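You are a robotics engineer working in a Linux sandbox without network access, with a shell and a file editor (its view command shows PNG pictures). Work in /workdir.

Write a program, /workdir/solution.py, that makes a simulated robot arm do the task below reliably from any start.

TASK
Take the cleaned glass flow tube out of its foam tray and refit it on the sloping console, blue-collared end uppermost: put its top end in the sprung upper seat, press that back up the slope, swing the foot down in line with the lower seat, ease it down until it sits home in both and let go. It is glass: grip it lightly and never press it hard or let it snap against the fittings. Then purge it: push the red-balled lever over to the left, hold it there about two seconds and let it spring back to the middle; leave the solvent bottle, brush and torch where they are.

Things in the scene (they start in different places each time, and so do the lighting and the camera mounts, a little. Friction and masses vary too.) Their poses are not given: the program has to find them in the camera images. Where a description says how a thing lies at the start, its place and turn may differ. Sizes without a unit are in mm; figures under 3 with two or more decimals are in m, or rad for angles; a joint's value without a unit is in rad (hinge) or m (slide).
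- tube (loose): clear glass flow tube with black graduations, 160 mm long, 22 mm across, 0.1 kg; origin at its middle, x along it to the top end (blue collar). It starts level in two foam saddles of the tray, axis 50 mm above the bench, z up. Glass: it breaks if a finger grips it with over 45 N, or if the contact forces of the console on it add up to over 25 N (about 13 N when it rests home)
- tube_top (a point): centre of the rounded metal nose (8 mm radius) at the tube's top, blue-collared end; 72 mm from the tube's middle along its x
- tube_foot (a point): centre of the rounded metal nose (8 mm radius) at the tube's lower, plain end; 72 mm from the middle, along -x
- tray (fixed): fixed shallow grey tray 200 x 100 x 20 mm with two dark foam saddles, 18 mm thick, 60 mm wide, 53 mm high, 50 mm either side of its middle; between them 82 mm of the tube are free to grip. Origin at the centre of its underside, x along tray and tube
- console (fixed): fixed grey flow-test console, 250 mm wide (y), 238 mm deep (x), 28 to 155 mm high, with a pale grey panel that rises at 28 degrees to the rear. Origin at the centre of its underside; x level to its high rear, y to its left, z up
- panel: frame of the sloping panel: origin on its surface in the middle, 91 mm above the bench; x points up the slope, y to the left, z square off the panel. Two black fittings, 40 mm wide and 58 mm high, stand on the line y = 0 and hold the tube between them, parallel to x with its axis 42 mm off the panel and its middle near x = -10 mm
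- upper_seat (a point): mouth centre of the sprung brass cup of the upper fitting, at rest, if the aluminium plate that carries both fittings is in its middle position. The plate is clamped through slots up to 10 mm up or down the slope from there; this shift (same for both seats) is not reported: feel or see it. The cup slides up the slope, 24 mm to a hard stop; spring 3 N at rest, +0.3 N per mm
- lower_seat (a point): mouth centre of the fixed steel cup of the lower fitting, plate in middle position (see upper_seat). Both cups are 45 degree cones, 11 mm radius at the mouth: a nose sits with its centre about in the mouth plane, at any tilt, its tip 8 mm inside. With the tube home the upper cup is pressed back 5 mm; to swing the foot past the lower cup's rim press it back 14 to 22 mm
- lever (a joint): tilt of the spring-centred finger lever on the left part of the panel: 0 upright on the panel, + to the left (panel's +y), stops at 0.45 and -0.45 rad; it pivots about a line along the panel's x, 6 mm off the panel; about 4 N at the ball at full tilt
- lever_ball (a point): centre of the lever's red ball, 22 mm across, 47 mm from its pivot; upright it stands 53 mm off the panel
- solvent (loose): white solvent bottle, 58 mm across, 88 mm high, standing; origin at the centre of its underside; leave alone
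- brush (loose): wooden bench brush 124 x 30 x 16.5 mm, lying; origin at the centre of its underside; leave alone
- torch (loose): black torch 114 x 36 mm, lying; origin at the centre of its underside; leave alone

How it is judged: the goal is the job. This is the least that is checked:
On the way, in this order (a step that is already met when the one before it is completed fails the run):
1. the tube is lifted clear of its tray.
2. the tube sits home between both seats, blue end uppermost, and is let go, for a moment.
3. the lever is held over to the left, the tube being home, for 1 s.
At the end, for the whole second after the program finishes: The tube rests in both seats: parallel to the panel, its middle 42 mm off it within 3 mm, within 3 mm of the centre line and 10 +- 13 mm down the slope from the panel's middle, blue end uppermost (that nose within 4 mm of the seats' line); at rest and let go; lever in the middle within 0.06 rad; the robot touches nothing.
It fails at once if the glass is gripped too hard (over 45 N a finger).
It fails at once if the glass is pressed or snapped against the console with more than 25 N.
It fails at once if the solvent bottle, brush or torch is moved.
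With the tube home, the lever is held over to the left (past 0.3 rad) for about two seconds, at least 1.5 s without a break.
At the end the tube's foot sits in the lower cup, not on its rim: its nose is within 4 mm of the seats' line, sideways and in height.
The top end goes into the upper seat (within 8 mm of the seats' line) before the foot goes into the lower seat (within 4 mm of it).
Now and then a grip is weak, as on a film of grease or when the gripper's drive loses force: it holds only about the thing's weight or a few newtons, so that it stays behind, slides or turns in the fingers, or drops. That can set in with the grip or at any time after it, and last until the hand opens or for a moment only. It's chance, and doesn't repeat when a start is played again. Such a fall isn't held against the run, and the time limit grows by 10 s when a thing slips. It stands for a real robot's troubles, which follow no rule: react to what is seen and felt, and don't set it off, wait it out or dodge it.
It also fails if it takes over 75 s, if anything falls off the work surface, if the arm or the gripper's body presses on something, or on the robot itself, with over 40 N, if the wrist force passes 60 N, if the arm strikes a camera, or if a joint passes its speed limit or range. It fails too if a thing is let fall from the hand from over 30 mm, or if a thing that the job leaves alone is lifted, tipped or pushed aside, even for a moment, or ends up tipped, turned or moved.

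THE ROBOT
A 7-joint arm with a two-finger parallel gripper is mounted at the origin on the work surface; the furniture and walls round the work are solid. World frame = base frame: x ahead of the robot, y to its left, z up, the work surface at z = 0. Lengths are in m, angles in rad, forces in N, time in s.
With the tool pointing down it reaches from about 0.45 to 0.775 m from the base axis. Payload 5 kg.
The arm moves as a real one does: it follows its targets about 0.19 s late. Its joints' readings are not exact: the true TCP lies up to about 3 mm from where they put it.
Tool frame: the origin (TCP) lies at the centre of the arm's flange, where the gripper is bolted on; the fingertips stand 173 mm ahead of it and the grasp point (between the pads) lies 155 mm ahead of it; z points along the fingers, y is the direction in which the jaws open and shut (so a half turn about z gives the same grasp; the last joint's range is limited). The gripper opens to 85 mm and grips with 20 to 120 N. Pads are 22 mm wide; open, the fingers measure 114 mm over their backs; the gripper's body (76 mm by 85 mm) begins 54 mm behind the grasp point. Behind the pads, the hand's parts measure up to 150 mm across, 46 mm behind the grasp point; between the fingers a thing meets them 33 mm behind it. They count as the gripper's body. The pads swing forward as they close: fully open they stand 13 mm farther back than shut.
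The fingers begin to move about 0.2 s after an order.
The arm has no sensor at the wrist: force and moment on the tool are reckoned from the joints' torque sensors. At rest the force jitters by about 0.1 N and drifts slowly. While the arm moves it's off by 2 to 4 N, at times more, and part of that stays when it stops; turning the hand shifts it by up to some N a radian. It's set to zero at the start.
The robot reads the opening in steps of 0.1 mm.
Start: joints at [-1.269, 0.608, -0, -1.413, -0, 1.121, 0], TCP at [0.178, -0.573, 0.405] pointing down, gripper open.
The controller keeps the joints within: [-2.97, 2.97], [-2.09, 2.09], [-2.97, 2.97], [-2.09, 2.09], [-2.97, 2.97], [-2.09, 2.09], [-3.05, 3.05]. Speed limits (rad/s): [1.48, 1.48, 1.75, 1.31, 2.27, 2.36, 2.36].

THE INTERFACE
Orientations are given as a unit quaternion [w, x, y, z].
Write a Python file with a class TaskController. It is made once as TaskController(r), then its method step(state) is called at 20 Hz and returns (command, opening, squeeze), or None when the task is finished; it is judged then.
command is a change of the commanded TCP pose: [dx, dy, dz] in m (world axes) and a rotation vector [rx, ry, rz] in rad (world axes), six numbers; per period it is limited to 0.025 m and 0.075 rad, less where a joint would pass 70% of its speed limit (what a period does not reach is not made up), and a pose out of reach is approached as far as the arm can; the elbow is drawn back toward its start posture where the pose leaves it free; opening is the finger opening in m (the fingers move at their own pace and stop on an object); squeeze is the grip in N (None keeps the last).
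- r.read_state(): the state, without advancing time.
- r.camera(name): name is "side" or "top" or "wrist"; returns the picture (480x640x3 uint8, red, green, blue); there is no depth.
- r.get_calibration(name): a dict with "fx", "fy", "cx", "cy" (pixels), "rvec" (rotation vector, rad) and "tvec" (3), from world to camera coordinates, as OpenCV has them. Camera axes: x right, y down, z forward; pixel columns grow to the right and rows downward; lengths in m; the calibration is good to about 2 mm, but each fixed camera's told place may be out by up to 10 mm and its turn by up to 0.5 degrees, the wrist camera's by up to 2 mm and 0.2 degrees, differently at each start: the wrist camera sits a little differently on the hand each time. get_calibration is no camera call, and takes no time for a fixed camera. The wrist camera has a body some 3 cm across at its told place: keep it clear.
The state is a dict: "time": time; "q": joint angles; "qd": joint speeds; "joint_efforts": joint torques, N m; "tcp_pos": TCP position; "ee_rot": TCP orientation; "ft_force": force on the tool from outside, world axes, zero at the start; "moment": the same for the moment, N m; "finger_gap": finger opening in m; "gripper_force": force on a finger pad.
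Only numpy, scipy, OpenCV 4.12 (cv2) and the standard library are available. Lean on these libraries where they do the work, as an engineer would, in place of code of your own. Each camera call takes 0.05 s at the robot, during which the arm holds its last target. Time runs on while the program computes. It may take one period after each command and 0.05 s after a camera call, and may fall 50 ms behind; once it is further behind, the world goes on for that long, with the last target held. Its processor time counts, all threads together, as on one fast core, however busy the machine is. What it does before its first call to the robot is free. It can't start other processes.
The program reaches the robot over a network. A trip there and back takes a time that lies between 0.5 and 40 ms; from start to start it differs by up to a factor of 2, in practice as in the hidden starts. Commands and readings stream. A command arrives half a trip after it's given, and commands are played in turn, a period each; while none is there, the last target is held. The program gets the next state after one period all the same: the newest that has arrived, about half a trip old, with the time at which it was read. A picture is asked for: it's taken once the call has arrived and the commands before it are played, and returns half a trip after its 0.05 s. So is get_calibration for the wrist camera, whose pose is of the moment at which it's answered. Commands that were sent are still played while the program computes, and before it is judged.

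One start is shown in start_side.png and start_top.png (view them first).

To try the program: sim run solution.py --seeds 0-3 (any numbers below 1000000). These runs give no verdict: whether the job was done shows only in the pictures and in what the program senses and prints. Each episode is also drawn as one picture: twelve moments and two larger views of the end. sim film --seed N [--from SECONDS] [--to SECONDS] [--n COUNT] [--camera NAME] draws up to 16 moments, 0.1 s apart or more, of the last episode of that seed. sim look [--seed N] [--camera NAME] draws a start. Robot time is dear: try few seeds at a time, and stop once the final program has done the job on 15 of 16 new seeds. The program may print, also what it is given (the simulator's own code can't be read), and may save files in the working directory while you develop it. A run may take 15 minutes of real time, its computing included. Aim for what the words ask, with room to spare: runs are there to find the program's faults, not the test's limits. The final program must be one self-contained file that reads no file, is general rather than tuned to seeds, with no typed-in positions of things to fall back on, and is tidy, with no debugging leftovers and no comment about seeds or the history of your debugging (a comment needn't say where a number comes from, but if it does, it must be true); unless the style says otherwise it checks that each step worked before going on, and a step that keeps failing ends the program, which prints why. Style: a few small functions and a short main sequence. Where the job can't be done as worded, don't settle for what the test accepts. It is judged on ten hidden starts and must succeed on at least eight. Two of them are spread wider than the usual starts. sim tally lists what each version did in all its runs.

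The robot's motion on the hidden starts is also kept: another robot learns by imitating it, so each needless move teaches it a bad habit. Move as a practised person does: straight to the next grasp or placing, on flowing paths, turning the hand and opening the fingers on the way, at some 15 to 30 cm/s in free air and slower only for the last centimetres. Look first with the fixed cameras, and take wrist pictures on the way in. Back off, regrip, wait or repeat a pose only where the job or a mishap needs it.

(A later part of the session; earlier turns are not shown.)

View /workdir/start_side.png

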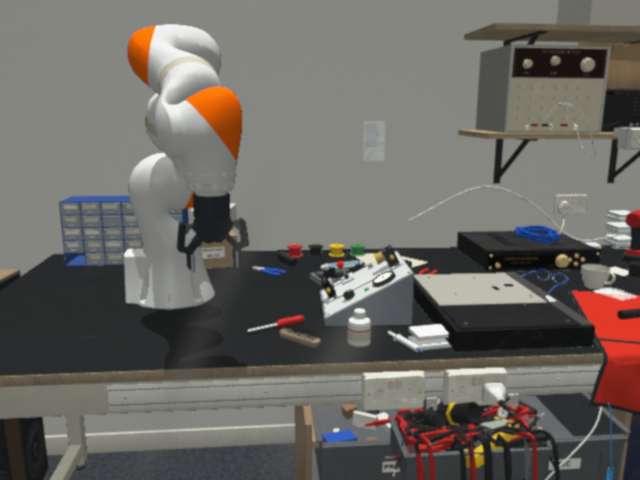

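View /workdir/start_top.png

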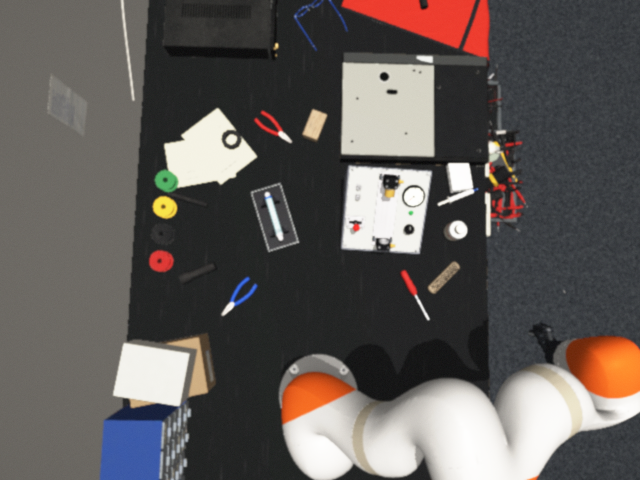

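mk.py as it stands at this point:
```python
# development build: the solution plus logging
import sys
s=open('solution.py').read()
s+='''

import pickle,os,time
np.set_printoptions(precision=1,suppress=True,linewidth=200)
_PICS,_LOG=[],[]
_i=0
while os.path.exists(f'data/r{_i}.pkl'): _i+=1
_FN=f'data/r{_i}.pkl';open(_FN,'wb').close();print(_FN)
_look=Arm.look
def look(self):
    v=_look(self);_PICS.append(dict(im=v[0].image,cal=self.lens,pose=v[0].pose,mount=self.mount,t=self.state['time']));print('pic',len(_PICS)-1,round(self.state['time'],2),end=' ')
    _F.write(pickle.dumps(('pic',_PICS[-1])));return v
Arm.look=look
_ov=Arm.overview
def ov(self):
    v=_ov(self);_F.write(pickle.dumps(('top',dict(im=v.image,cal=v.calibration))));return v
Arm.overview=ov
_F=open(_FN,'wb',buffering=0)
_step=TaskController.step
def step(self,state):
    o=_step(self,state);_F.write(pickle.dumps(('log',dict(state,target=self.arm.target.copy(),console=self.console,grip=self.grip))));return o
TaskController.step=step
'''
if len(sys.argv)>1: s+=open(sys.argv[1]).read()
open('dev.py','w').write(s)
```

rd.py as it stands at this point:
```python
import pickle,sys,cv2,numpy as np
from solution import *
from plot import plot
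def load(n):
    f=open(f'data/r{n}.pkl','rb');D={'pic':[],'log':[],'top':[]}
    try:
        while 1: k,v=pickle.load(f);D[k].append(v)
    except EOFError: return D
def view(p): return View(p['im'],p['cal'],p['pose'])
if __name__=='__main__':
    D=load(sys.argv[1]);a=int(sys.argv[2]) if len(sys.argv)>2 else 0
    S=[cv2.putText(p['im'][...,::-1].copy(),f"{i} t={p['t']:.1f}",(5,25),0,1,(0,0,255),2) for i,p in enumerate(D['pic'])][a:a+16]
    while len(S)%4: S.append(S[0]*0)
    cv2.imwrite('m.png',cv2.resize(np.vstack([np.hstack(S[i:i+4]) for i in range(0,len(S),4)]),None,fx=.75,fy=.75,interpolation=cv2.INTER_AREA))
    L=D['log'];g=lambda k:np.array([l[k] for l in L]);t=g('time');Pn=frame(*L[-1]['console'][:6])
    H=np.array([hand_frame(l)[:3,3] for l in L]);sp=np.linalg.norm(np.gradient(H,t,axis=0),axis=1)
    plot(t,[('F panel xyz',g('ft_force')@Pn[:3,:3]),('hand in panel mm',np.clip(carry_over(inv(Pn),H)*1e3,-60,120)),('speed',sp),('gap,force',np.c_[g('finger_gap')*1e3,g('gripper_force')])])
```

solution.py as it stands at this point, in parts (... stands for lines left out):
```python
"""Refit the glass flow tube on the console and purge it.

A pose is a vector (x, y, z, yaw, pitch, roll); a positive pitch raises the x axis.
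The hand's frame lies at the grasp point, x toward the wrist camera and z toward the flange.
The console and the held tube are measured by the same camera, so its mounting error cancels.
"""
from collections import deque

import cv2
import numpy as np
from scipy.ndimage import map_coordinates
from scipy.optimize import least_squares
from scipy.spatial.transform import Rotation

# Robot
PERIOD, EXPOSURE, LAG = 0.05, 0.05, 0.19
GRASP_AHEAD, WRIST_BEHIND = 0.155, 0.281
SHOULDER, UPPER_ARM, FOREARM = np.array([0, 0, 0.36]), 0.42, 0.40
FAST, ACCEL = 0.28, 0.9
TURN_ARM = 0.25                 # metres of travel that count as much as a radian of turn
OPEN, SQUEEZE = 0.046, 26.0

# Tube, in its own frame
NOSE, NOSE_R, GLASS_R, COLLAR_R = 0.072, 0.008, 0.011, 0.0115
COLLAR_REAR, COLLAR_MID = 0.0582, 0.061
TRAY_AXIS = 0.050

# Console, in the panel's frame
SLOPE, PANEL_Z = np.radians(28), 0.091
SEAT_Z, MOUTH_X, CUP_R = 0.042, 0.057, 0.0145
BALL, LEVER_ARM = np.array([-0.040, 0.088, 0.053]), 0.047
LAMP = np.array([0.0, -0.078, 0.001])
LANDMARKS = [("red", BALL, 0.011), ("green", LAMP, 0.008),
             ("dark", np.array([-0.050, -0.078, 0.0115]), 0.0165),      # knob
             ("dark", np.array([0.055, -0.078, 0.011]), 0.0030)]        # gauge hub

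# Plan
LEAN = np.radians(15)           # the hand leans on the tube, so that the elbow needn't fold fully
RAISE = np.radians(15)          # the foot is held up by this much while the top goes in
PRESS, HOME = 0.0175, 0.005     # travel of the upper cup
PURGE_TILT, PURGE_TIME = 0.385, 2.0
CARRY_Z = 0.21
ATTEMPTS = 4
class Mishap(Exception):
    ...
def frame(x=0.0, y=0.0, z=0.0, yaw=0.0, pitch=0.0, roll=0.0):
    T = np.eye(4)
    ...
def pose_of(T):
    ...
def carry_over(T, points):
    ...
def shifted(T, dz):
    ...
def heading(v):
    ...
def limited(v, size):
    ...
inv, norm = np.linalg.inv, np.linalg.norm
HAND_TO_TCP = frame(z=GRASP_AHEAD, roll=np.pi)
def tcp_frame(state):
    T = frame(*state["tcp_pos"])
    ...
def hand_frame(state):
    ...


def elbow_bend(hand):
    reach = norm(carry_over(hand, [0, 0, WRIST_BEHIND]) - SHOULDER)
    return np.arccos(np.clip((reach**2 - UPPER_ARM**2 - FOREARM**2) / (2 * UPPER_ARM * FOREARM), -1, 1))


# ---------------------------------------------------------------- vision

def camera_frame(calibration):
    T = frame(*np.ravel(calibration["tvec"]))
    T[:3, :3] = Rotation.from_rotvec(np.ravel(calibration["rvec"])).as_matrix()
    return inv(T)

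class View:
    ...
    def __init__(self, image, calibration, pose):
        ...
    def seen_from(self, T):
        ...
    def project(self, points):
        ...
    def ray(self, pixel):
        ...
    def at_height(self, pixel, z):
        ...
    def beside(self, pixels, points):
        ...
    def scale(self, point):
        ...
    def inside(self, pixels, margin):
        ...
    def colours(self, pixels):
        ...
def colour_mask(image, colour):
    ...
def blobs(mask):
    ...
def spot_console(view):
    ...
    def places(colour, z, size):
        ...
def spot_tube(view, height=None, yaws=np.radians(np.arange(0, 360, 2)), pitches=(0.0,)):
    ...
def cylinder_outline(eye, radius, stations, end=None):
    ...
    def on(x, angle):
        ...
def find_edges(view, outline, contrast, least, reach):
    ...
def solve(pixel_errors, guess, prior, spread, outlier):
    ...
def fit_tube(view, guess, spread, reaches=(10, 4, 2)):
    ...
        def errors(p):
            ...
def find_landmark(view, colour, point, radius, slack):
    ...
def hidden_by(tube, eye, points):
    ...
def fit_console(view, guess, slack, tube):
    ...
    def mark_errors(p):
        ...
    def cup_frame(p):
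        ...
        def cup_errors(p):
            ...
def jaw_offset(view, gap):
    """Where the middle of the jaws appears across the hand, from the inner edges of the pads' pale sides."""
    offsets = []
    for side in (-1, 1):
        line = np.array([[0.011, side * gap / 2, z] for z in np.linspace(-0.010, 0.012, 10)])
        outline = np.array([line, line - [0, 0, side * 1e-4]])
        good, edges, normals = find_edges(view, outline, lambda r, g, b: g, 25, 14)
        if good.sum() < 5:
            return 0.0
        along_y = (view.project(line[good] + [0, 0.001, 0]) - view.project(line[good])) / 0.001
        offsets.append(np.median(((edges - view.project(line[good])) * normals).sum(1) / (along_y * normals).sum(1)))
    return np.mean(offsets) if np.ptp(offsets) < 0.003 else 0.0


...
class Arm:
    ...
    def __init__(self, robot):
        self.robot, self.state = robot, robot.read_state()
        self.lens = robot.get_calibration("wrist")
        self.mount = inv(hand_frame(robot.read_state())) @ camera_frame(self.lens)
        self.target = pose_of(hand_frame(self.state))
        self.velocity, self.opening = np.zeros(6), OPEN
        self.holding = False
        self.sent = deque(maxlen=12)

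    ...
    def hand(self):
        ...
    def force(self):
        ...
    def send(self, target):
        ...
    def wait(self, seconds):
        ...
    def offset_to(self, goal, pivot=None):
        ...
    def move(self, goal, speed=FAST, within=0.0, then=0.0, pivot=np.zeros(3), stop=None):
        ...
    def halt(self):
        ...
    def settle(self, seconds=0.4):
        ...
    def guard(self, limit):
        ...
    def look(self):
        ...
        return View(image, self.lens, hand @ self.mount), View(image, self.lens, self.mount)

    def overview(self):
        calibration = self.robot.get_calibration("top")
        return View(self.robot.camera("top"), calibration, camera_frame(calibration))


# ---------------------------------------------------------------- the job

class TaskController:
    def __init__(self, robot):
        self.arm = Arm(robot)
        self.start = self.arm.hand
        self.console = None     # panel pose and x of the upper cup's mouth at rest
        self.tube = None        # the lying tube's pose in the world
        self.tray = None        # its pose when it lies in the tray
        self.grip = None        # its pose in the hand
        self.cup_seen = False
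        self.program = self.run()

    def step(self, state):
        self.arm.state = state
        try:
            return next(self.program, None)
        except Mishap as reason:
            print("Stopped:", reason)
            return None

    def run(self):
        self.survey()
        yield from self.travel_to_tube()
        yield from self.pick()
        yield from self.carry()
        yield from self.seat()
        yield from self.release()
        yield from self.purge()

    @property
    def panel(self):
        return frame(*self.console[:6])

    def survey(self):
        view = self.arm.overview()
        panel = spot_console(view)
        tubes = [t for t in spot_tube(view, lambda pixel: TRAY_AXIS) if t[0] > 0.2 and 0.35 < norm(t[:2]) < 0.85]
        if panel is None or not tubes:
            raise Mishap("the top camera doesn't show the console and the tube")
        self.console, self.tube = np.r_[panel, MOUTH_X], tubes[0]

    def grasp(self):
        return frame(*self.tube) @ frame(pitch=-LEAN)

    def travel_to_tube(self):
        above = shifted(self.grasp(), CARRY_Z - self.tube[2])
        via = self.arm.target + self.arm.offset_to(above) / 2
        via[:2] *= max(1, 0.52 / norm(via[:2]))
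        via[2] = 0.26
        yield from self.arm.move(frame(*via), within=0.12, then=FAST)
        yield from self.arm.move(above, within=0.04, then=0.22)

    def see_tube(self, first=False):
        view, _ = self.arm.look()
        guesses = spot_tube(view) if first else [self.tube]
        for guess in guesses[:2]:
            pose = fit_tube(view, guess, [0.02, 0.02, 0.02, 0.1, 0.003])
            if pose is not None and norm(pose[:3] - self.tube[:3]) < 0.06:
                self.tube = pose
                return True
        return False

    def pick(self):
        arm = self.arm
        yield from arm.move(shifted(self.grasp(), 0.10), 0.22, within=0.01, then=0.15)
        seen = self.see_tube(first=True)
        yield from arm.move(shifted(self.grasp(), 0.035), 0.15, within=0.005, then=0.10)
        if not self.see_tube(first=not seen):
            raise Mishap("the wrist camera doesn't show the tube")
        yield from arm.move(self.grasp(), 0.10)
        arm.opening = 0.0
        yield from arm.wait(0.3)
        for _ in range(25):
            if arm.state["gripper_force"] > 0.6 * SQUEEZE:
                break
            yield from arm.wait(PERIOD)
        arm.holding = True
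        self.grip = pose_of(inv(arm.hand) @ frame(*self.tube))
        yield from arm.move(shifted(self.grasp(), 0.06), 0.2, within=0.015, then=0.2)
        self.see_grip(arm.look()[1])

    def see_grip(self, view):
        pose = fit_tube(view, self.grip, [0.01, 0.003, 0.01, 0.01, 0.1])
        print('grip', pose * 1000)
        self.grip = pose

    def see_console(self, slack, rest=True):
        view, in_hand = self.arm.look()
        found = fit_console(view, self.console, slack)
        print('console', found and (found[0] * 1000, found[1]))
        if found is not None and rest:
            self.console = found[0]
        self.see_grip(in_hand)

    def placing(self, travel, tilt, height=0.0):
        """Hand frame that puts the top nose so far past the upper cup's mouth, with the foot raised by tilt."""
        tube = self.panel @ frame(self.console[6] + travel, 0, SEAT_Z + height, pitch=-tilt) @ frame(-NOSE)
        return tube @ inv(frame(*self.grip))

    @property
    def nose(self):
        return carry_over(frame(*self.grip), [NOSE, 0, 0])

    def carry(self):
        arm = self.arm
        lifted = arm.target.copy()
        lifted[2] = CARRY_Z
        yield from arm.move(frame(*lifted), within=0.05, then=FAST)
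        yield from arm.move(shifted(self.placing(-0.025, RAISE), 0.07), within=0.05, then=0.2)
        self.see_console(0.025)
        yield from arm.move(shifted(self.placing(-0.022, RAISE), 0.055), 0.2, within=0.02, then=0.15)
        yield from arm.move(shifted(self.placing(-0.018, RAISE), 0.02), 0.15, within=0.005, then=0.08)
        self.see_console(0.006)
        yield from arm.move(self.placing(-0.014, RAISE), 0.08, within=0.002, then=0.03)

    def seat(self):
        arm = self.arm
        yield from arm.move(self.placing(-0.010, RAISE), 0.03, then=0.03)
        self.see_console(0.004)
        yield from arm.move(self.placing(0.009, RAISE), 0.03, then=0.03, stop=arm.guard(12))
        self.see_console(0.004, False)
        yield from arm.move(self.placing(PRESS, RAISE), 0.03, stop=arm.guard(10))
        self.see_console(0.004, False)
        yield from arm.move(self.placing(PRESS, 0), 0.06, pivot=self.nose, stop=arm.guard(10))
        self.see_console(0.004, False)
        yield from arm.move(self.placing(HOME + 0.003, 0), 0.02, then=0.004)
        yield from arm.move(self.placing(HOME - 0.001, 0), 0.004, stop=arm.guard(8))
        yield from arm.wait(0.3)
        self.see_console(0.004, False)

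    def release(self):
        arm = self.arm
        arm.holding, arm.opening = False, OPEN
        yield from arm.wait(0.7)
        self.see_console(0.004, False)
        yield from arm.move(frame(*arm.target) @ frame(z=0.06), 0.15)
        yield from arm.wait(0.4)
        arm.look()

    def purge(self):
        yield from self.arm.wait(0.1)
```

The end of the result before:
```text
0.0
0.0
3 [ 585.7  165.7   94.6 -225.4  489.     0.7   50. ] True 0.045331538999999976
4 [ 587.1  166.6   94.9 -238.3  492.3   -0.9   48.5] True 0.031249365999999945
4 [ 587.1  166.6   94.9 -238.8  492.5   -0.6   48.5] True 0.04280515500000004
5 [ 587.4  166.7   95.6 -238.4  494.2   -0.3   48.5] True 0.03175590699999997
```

```bash
cd /workdir; cat > t6.py <<'E'
from rd import *
D=load(0);p=D['pic'][0];v=View(p['im'],p['cal'],p['mount']);im=cv2.resize(p['im'][290:440,190:470,::-1],None,fx=5,fy=5,interpolation=cv2.INTER_NEAREST)
for side in (-1,1):
    line = np.array([[0.011, side * .023, z] for z in np.linspace(-0.010, 0.012, 10)])
    for sg in (1,-1):
        g,e,n=find_edges(v,np.array([line, line - [0, 0, sg*side * 1e-4]]),lambda r,g,b:g,25,14);print(side,sg,g.sum(),n[:1],((e-v.project(line[g]))*n).sum(1).round(1))
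    for u in v.project(line): cv2.circle(im,tuple(((u-[190,290]+.5)*5).astype(int)),3,(0,0,255),-1)
cv2.imwrite('m.png',im)
E
python3 t6.py
```

View /workdir/m.png

```text
-1 1 0 [] []
-1 -1 8 [[-0.95295491  0.30311209]] [-7.  -7.3 -7.5 -7.5 -7.8 -8.  -8.  -8.3]
1 1 7 [[-0.95041859 -0.31097348]] [13.7 13.9 14.  14.  14.  14.  14. ]
1 -1 9 [[0.95041859 0.31097348]] [1.3 1.1 1.2 1.2 1.3 1.4 1.3 1.4 1.5]
```

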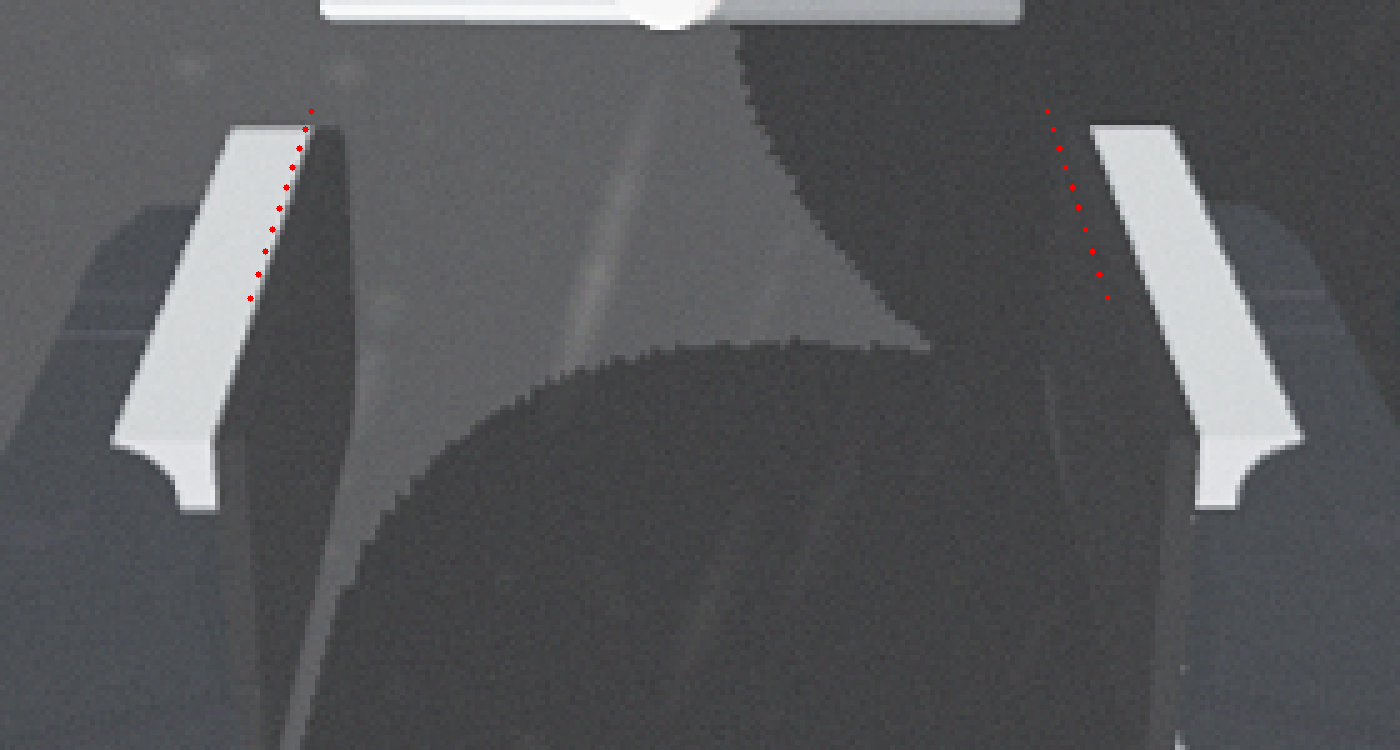

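```bash
cd /workdir; python3 - <<'E'
s=open('solution.py').read()
s=s.replace("np.linspace(-0.010, 0.012, 10)","np.linspace(0, 0.018, 10)").replace("line - [0, 0, side * 1e-4]","line + [0, 0, side * 1e-4]").replace("g, 25, 14)","g, 25, 16)")
s=s[:s.index('# ---------------------------------------------------------------- the job')]+'''# ---------------------------------------------------------------- the job

class TaskController:
    def __init__(self, robot):
        self.arm = Arm(robot)
        self.aside = self.arm.hand
        self.console = None     # panel pose and x of the upper cup's mouth at rest
        self.tube = None        # the tube's pose in the world, while it lies
        self.tray = None        # its pose when it lies in the tray
        self.grip = None        # its pose in the hand, while it's held
        self.program = self.run()

    def step(self, state):
        self.arm.state = state
        try:
            return next(self.program, None)
        except Mishap as reason:
            print("Stopped:", reason)
            return None

    def run(self):
        self.survey()
        for attempt in range(1, ATTEMPTS + 1):
            try:
                yield from self.pick()
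                if not self.top_in_cup():
                    yield from self.carry()
                    yield from self.enter()
                yield from self.seat()
                yield from self.release()
                break
            except Mishap as reason:
                print(f"Attempt {attempt}: {reason}")
                yield from self.recover()
        else:
            raise Mishap(f"the tube isn't home after {ATTEMPTS} attempts")
        yield from self.purge()
        print("Done: the tube is home and purged")

    # ---- where things are

    @property
    def panel(self):
        return frame(*self.console[:6])

    @property
    def seats(self):
        """Frame on the seats' line, at the mouth of the upper cup at rest."""
        return self.panel @ frame(self.console[6], 0, SEAT_Z)

    @property
    def nose(self):
        return carry_over(frame(*self.grip), [NOSE, 0, 0])

    def held_ends(self):
        """The held tube's top and foot noses in the seats' frame."""
        return carry_over(inv(self.seats) @ self.arm.hand @ frame(*self.grip), NOSES)

    def top_in_cup(self):
        top, _ = self.held_ends()
        return -0.008 < top[0] < 0.025 and norm(top[1:]) < 0.008

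    def placing(self, travel, tilt):
        """Hand frame that has the top nose `travel` past the upper cup's mouth and the foot raised by `tilt`."""
        return self.seats @ frame(travel, pitch=-tilt) @ frame(-NOSE) @ inv(frame(*self.grip))

    def support(self, point):
        """Frame on the surface under a point: the panel or the bench."""
        x, y, z = carry_over(inv(self.panel), point)
        return self.panel if abs(x) < 0.135 and abs(y) < 0.125 and z > 0 else np.eye(4)

    def grasp(self):
        """Hand frame for the lying tube's middle, and whether it's raised to keep the fingertips off the surface."""
        tube = frame(*self.tube)
        support = self.support(self.tube[:3])
        _, sideways, up = tube[:3, :3].T @ support[:3, 2]
        shortfall = max(0, TIPS_CLEAR - carry_over(inv(support), self.tube[:3])[2])
        square = tube @ frame(z=shortfall, roll=-np.arctan2(sideways, up))
        return within_reach([square @ frame(pitch=-lean) for lean in LEAN * np.array([1, 0.5, 0, 1.6])]), shortfall > 0

    # ---- looking

    def survey(self):
        view = self.arm.overview()
        panel = spot_console(view)
        if panel is None:
            raise Mishap("the top camera doesn't show the console")
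        self.console = np.r_[panel, MOUTH_X]
        self.tube = self.tube_from_above(view, lambda pixel: TRAY_AXIS)

    def tube_from_above(self, view, height):
        for pose in spot_tube(view, height):
            if pose[0] > 0.2 and norm(pose[:2]) < 0.85:
                return pose
        raise Mishap("the top camera doesn't show the tube")

    def see_tube(self, afresh):
        """Measure the lying tube with the wrist camera; returns whether it was seen."""
        view, in_hand = self.arm.look()
        undisturbed = self.tray is None
        if undisturbed and afresh:
            offset = frame(y=-jaw_offset(in_hand, self.arm.state["finger_gap"]))
            self.arm.mount = offset @ self.arm.mount
            view = view.seen_from(view.pose @ inv(self.arm.mount) @ inv(offset) @ self.arm.mount @ inv(view.pose))
            view = View(view.image, view.calibration, view.pose)
        spread = [0.02, 0.02, 0.02, 0.1, 0.003 if undisturbed else 0.3]
        for guess in spot_tube(view)[:2] if afresh else [self.tube]:
            pose = fit_tube(view, guess, spread, (10, 4, 2) if undisturbed else (12, 8, 4, 2))
            if pose is not None:
                self.tube = pose
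                return True
        return False

    def see_grip(self, view):
        """Measure the tube in the hand; returns how far its collar has moved since it was last measured."""
        spread = [0.01, 0.003, 0.01, 0.01, 0.2]
        pose = fit_tube(view, self.grip, spread, (6, 2))
        if pose is None:
            for guess in spot_tube(view, yaws=[0.0], pitches=np.linspace(-0.6, 1.2, 7))[:1]:
                collar = carry_over(frame(*guess), [COLLAR_MID, 0, 0])
                through_pads = frame(*collar, pitch=np.arctan2(collar[2], collar[0])) @ frame(-COLLAR_MID)
                pose = fit_tube(view, pose_of(through_pads), spread, (16, 10, 4, 2))
        if pose is None:
            return np.inf
        print('grip', pose * 1000)
        moved = norm(carry_over(frame(*pose) - frame(*self.grip), [COLLAR_MID, 0, 0]))
        self.grip = pose if moved > 0.001 else (pose + self.grip) / 2
        return moved

    def check_grip(self, view, tolerance=0.003):
        if self.see_grip(view) > tolerance:
            raise Mishap("the tube moved in the fingers")

    def see_console(self, slack):
        """Check the grip and measure the console; returns whether the upper cup was seen."""
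        view, in_hand = self.arm.look()
        self.check_grip(in_hand)
        pose, cup_seen = fit_console(view, self.console, slack, view.pose @ inv(in_hand.pose) @ frame(*self.grip))
        print('console', pose is not None and pose * 1000, cup_seen)
        if pose is not None:
            self.console = pose
        return cup_seen

    def check_top(self):
        """Check that the tube is firm in the hand and that its nose carries the upper cup along."""
        view, in_hand = self.arm.look()
        slipped = self.see_grip(in_hand) > 0.003
        tube = view.pose @ inv(in_hand.pose) @ frame(*self.grip)
        top, foot = carry_over(inv(self.seats) @ tube, NOSES)
        if slipped and norm(foot[1:]) > 0.006:
            raise Mishap("the tube moved in the fingers")
        pose, cup_seen = fit_console(view, self.console + np.r_[np.zeros(6), max(0, top[0])], 0.002, tube)
        print('  top', top * 1000, 'foot', foot * 1000, 'cup', cup_seen and (pose[6] - self.console[6]) * 1000, pose is not None and pose * 1000)
        if cup_seen and pose[6] - self.console[6] > max(0, top[0]) + 0.004:
            raise Mishap("the top nose is on the upper cup's rim")

    # ---- the steps

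    def move(self, goal, speed, limit, **how):
        """A move near things, given up if the force changes by more than a limit."""
        if (yield from self.arm.move(goal, speed, stop=self.arm.guard(limit), **how)):
            yield from self.arm.halt()
            raise Mishap("the hand met something unexpected")

    def travel(self, goal):
        """Swing over to a frame above the work, keeping away from the robot's base."""
        arm = self.arm
        way = arm.offset_to(goal)
        if norm(way[:2]) > 0.3:
            via = arm.target + way / 2
            via[:2] *= max(1, 0.52 / norm(via[:2]))
            via[2] = max(via[2], 0.26)
            yield from arm.move(frame(*via), within=0.12, then=FAST)
        yield from arm.move(goal, within=0.04, then=0.2)

    def rise(self, z):
        yield from self.arm.move(shifted(frame(*self.arm.target), max(0, z - self.arm.target[2])), within=0.05, then=FAST)

    def pick(self):
        arm = self.arm
        hand, _ = self.grasp()
        if norm(arm.offset_to(hand)[[0, 1, 3]] * [1, 1, 0.1]) > 0.03:
            yield from self.travel(shifted(hand, max(0.11, CARRY_Z - hand[2, 3])))
        yield from arm.move(shifted(hand, 0.10), 0.22, within=0.01, then=0.15)
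        seen = self.see_tube(afresh=True)
        yield from self.move(shifted(self.grasp()[0], 0.035), 0.15, 15, within=0.005, then=0.10)
        if not self.see_tube(afresh=not seen):
            raise Mishap("the wrist camera doesn't show the tube")
        if self.tray is None:
            self.tray = self.tube
        hand, low = self.grasp()
        yield from self.move(hand, 0.06 if low else 0.10, 15)
        if low:
            yield from self.touch_down(hand)
        yield from self.close()

    def touch_down(self, hand):
        """Feel for the surface under a flat-lying tube, and leave the pads room to swing forward."""
        yield from self.arm.wait(0.3)
        yield from self.arm.move(hand @ frame(z=-0.014), 0.012, stop=self.arm.guard(5))
        yield from self.arm.move(self.arm.hand @ frame(z=0.003), 0.05)

    def close(self):
        arm = self.arm
        arm.opening = 0.0
        for _ in range(20):
            yield from arm.wait(PERIOD)
            if arm.state["gripper_force"] > 0.6 * SQUEEZE:
                break
        self.grip = pose_of(inv(arm.hand) @ frame(*self.tube))
        if not 0.018 < arm.state["finger_gap"] < 0.026:
            raise Mishap("the fingers didn't close on the tube")
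        arm.holding = True

    def carry(self):
        """Lift the tube and bring it in front of the upper cup, foot raised, measuring the console on the way."""
        arm = self.arm
        yield from arm.move(shifted(frame(*arm.target), 0.065), 0.2, within=0.015, then=0.2)
        self.check_grip(arm.look()[1], 0.005)
        yield from self.rise(CARRY_Z)
        yield from arm.move(shifted(self.placing(-0.025, RAISE), 0.07), within=0.05, then=0.2)
        cup_seen = self.see_console(0.025)
        yield from arm.move(shifted(self.placing(-0.024, RAISE), 0.055), 0.2, within=0.02, then=0.12)
        yield from arm.move(shifted(self.placing(-0.022, RAISE), 0.025), 0.12, within=0.003, then=0.07)
        cup_seen |= self.see_console(0.008 if cup_seen else 0.025)
        if not cup_seen:
            yield from arm.move(shifted(self.placing(-0.024, RAISE), 0.06) @ frame(y=-0.025), 0.15)
            yield from arm.wait(0.3)
            if not self.see_console(0.025):
                raise Mishap("the wrist camera doesn't show the upper cup")
            yield from arm.move(shifted(self.placing(-0.022, RAISE), 0.025), 0.12, within=0.003, then=0.07)

    def enter(self):
        """Put the top nose in the upper cup."""
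        yield from self.move(self.placing(-0.016, RAISE), 0.07, 8, within=0.002, then=0.03)
        yield from self.move(self.placing(-0.009, RAISE), 0.025, 8, then=0.025)
        self.see_console(0.004)
        yield from self.move(self.placing(0.008, RAISE), 0.025, 12, then=0.025)
        self.check_top()

    def seat(self):
        """Press the upper cup back, swing the foot down into line and ease it into the lower cup."""
        top, foot = self.held_ends()
        tilt = np.arctan2(foot[2] - top[2], top[0] - foot[0])
        yield from self.move(self.placing(PRESS, tilt), 0.025, 10, then=0.01)
        yield from self.move(self.placing(PRESS, 0.6 * tilt), 0.07, 10, pivot=self.nose, then=0.07)
        self.check_top()
        yield from self.move(self.placing(PRESS, 0), 0.07, 10, pivot=self.nose)
        yield from self.move(self.placing(0.0135, 0), 0.015, 10, then=0.015)
        self.check_top()
        yield from self.move(self.placing(HOME + 0.003, 0), 0.015, 10, then=0.004)
        yield from self.move(self.placing(HOME - 0.001, 0), 0.004, 10)
        yield from self.arm.wait(0.3)
        self.check_top()

    def let_go(self):
        arm = self.arm
        arm.holding, arm.opening = False, OPEN
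        for _ in range(20):
            yield from arm.wait(PERIOD)
            if arm.state["finger_gap"] > 0.026:
                break

    def release(self):
        """Let go, and check on the way up that the tube is home."""
        arm = self.arm
        yield from self.let_go()
        up = frame(*arm.target) @ frame(z=0.065)
        yield from arm.move(up, 0.18, within=0.025, then=0.18)
        view, _ = arm.look()
        home = pose_of(frame(HOME - NOSE))
        pose = fit_tube(view.seen_from(self.seats), home, [0.01, 0.01, 0.005, 0.05, 0.05])
        print('home', pose is not None and carry_over(frame(*pose), NOSES).ravel() * 1000)
        if pose is None or abs(carry_over(frame(*pose) - frame(*home), NOSES)).max() > 0.005:
            raise Mishap("the tube isn't home")
        yield from arm.move(up, 0.18, within=0.012, then=0.12)

    def purge(self):
        """Straddle the ball with the open fingers and push it over with the right-hand pad."""
        arm = self.arm
        hand = within_reach([self.panel @ frame(*BALL, pitch=-lean) @ frame(z=0.005) for lean in (LEAN, SLOPE, 0.7)])
        touching = OPEN / 2 - BALL_R
        beside = hand @ frame(y=touching - 0.005)
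        yield from arm.move(beside @ frame(z=0.052), 0.22, within=0.012, then=0.12)
        yield from self.move(beside, 0.12, 15, within=0.003, then=0.04)
        push = touching + LEVER_ARM * np.sin(PURGE_TILT)
        for _ in range(3):
            yield from self.move(hand @ frame(y=push), 0.05, 15)
            yield from arm.wait(0.3)
            tilt = self.lever_tilt()
            if tilt is None or tilt > 0.34:
                break
            push += LEVER_ARM * (PURGE_TILT - tilt)
        else:
            raise Mishap("the lever doesn't go over")
        yield from arm.wait(PURGE_TIME - 0.55)
        yield from arm.move(beside, 0.08, within=0.003, then=0.06)
        yield from arm.move(beside @ frame(z=0.06), 0.18)
        yield from arm.wait(0.1)
        tilt = self.lever_tilt()
        if tilt is not None and abs(tilt) > 0.06:
            raise Mishap("the lever didn't spring back")

    def lever_tilt(self):
        """The lever's tilt, from where the wrist camera sees its ball; None if it doesn't."""
        view = self.arm.look()[0].seen_from(self.panel)
        pixel = find_landmark(view, "red", BALL + [0, 0.01, 0], BALL_R, 0.015)
        if pixel is None:
            print('no ball')
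            return None
        tilt = 0.0
        for _ in range(3):
            y = view.at_height(pixel, BALL[2] - LEVER_ARM * (1 - np.cos(tilt)))[1]
            tilt = np.arcsin(np.clip((y - BALL[1]) / LEVER_ARM, -0.7, 0.7))
        print('tilt', tilt)
        return tilt

    # ---- after a mishap

    def recover(self):
        """Get the tube out of the hand safely, and find it for a fresh grip."""
        yield from self.arm.halt()
        if self.arm.holding:
            try:
                yield from self.put_back()
            except Mishap as reason:
                print("While putting the tube back:", reason)
        yield from self.let_go()
        yield from self.search()

    def put_back(self):
        arm = self.arm
        yield from arm.wait(0.15)
        self.see_grip(arm.look()[1])
        if self.top_in_cup():
            yield from arm.move(self.placing(self.held_ends()[0, 0], RAISE), 0.07, pivot=self.nose, stop=arm.guard(12))
            yield from arm.move(self.placing(-0.018, RAISE), 0.05, within=0.002, then=0.05)
        if norm(arm.offset_to(self.laying())[:2]) > 0.03:
            yield from self.rise(CARRY_Z + 0.02)
            yield from self.travel(shifted(self.laying(), CARRY_Z + 0.02 - TRAY_AXIS))
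            yield from arm.move(shifted(self.laying(), 0.06), 0.2, within=0.01, then=0.1)
            self.see_grip(arm.look()[1])
        if (yield from arm.move(self.laying(), 0.08, stop=arm.guard(15))):
            yield from arm.halt()

    def laying(self):
        """Hand frame that lays the tube in the tray, with the fingers between the saddles."""
        grip = frame(*self.grip)
        along, _, above = inv(grip)[:3, 3]
        return frame(*self.tray) @ frame(np.clip(along, -0.018, 0.018), 0, above, pitch=np.clip(-self.grip[4], -0.5, 0.2))

    def search(self):
        """Find the tube once it lies still: from just above, from higher up, or with the top camera."""
        arm = self.arm
        x, y, z, yaw = arm.target[:4]
        for height in (max(z + 0.06, 0.15), 0.34):
            yield from arm.move(frame(x, y, height, yaw, -0.5 * LEAN))
            yield from arm.settle(0.3)
            for _ in range(12):
                before = self.tube
                if not self.see_tube(afresh=True):
                    break
                if norm(self.tube[:2] - before[:2]) < 0.004:
                    return
                yield from arm.wait(0.25)
        yield from self.travel(self.aside)
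        yield from arm.move(self.aside)
        view = arm.overview()
        self.tube = self.tube_from_above(view, lambda pixel: self.resting_height(view, pixel))

    def resting_height(self, view, pixel):
        """Height of a tube that is seen at a pixel, if it lies on the panel or on the bench."""
        point = carry_over(self.panel, view.seen_from(self.panel).at_height(pixel, GLASS_R))
        return point[2] if self.support(point)[2, 3] > 0 else GLASS_R
'''
s=s.replace("""            offset = frame(y=-jaw_offset(in_hand, self.arm.state["finger_gap"]))
            self.arm.mount = offset @ self.arm.mount
            view = view.seen_from(view.pose @ inv(self.arm.mount) @ inv(offset) @ self.arm.mount @ inv(view.pose))
            view = View(view.image, view.calibration, view.pose)
""","""            self.arm.mount = frame(y=-jaw_offset(in_hand, self.arm.state["finger_gap"])) @ self.arm.mount
""")
s=s.replace('''# ---------------------------------------------------------------- vision''','''def within_reach(hands):
    """The first of some hand frames that leaves the elbow room, there and above it, or else the nearest to that."""
    def excess(hand):
        bends = np.array([elbow_bend(hand), elbow_bend(shifted(hand, 0.12))])
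        return max(0, bends.max() - 2.02, 0.65 - bends.min())
    return min(hands, key=excess)


# ---------------------------------------------------------------- vision''').replace("reach**2 - UPPER_ARM**2 - FOREARM**2) / (2 * UPPER_ARM * FOREARM), -1, 1))\n\n\n","reach**2 - UPPER_ARM**2 - FOREARM**2) / (2 * UPPER_ARM * FOREARM), -1, 1))\n\n\n")
s=s.replace("TRAY_AXIS = 0.050","NOSES = np.array([[NOSE, 0, 0], [-NOSE, 0, 0]])\nTRAY_AXIS = 0.050").replace("BALL, LEVER_ARM = np.array([-0.040, 0.088, 0.053]), 0.047","BALL, BALL_R, LEVER_ARM = np.array([-0.040, 0.088, 0.053]), 0.011, 0.047").replace('("red", BALL, 0.011)','("red", BALL, BALL_R)')
s=s.replace("OPEN, SQUEEZE = 0.046, 26.0","OPEN, SQUEEZE = 0.046, 26.0\nTIPS_CLEAR = 0.026              # height of the grasp point that keeps the fingertips off a surface")
s=s.replace("from collections import deque\n\n","").replace("        self.sent = deque(maxlen=12)\n","").replace("PERIOD, EXPOSURE, LAG = 0.05, 0.05, 0.19","PERIOD, EXPOSURE = 0.05, 0.05")
open('solution.py','w').write(s)
s=open('rd.py').read()
s=s.replace("t=g('time');","t=g('time');k=(t>float(sys.argv[3]))&(t<float(sys.argv[4])) if len(sys.argv)>3 else t>=0;L=[l for l,kk in zip(L,k) if kk];t=g('time');")
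open('rd.py','w').write(s)
E
python3 mk.py; sim run dev.py --seeds 0; python3 rd.py 1 0 6 20
```

View /workdir/m.png

View /workdir/m2.png

```text
seed 0: ran (56.03 s, 0.22 s of it while the program computed)
  peaks (forces smoothed over 0.04 s; joint_speed as a share of its limit): {'wrist_N': 53.67, 'joint_speed': 0.45}
  printed:
    data/r1.pkl
    pic 0 3.1 pic 1 3.62 pic 2 4.88 grip [  0.2   0.   -1.1   0.9 270.7   0. ]
    pic 3 6.4 grip [ -0.2  -0.   -1.2   0.7 261.5   0. ]
    console [ 585.8  167.1   94.6 -225.2  489.     0.7   50. ] True
    pic 4 7.08 grip [ -0.3  -0.   -1.2   0.2 258.7   0. ]
    console [ 587.6  167.9   95.3 -237.7  490.     0.    47.7] True
    pic 5 7.85 grip [ -0.3  -0.   -1.3   0.5 261.3   0. ]
    console [ 587.6  168.    95.5 -238.3  494.1   -0.3   48.2] True
    pic 6 8.68 grip [ -1.4  -0.   -3.2   0.3 245.6   0. ]
    Attempt 1: the tube moved in the fingers
    pic 7 8.99 grip [ -1.4  -0.   -3.1   0.7 245.    0. ]
    pic 8 11.91 grip [ -1.   -0.   -2.8   0.5 252.2   0. ]
    pic 9 14.18 pic 10 14.44 pic 11 15.06 pic 12 16.33 grip [  0.1  -0.   -0.9   0.8 261.8   0. ]
    pic 13 17.85 grip [  1.9  -0.   -4.2  -0.7 244.7   0. ]
    Attempt 2: the tube moved in the fingers
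    pic 14 18.17 grip [  1.2  -0.1  -4.5  -0.3 251.9   0. ]
    pic 15 19.88 grip [  1.4  -0.   -4.4  -0.1 255.1   0. ]
    pic 16 22.15 pic 17 22.42 pic 18 23.04 pic 19 24.31 grip [  0.1  -0.   -0.6   0.6 261.3   0. ]
    pic 20 25.82 grip [ -0.2  -0.   -0.9   0.3 255.5   0. ]
    console [ 585.6  166.9   94.8 -223.2  488.8    1.    50. ] True
    pic 21 26.39 grip [ -0.3  -0.   -0.8  -0.2 251.7   0. ]
    console [ 587.5  167.9   95.1 -237.8  489.5    0.1   47.8] True
    pic 22 27.11 grip [ -0.2  -0.1  -1.    0.2 254.9   0. ]
    console [ 587.5  168.1   95.5 -238.3  493.8   -0.3   48.2] True
    pic 23 27.88 grip [ -0.3  -0.1  -0.9   0.6 227.5   0. ]
      top [ 2.6 -0.1 -2.2] foot [-135.4   -0.2   39.2] cup 4.723557978120095 [ 587.7  168.    95.6 -238.3  494.6   -0.4   52.9]
    pic 24 28.9 grip [ -0.5  -0.   -1.1   1.9 196.8   0. ]
      top [15.7 -0.1 -2.5] foot [-123.6   -0.3   33.6] cup 17.772328974501296 [ 587.2  168.2   94.8 -238.7  490.    -0.2   66. ]
    pic 25 30.07 grip [ -0.7  -0.   -1.2  10.4 165.1   0. ]
      top [14.3  0.6 -2.6] foot [-129.6   -0.7    2.5] cup 16.27840174918462 [ 587.   168.9   94.  -238.8  492.1   -0.    64.5]
    Attempt 3: the hand met something unexpected
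    pic 26 31.68 grip [ -0.9  -0.   -1.2  12.6 143.6   0. ]
    pic 27 35.3 grip [  9.8   0.1   4.9  -3.  819.8   0. ]
    pic 28 38.07 pic 29 38.39 pic 30 38.71 pic 31 39.33 pic 32 40.59 grip [  0.2  -0.   -0.7   0.6 265.2   0. ]
    pic 33 42.11 grip [ -0.1  -0.   -0.9   0.3 259.3   0. ]
    console [ 585.6  166.9   94.7 -223.6  488.8    1.    50. ] True
    pic 34 42.67 grip [ -0.3  -0.1  -1.    0.  256.8   0. ]
    console [ 587.6  168.    95.2 -238.   489.6    0.3   47.7] True
    pic 35 43.4 grip [ -0.2  -0.1  -1.1   0.1 259.6   0. ]
    console [ 587.6  168.    95.5 -238.2  494.    -0.5   48.2] True
    pic 36 44.17 grip [ -0.2  -0.1  -1.1   0.3 232.8   0. ]
      top [ 2.3 -0.1 -2.2] foot [-135.7   -0.2   39. ] cup 4.767555200382905 [ 587.6  168.    95.5 -238.3  494.3   -0.7   53. ]
    pic 37 45.13 grip [ -0.5  -0.1  -1.2   1.6 199.9   0. ]
      top [15.7 -0.1 -2.5] foot [-123.7   -0.3   33.7] cup 17.97670825954631 [ 587.2  168.2   94.8 -238.7  490.    -0.2   66.2]
    pic 38 46.3 grip [ -0.7  -0.   -1.5   9.8 170.7   0. ]
      top [14.3  0.6 -2.6] foot [-129.6   -0.7    2.2] cup False [ 587.   168.7   93.8 -239.   490.2    0.6   62.5]
    Attempt 4: the hand met something unexpected
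    pic 39 47.92 grip [ -0.8  -0.   -1.4  12.3 147.    0. ]
    pic 40 51.48 grip [  9.2   0.    4.1  -2.1 805.8   0. ]
    pic 41 54.41 pic 42 54.73 Stopped: the tube isn't home after 4 attempts
seed 0 drawn, picture: /workdir/pics/film_5_0.png
1 run
```

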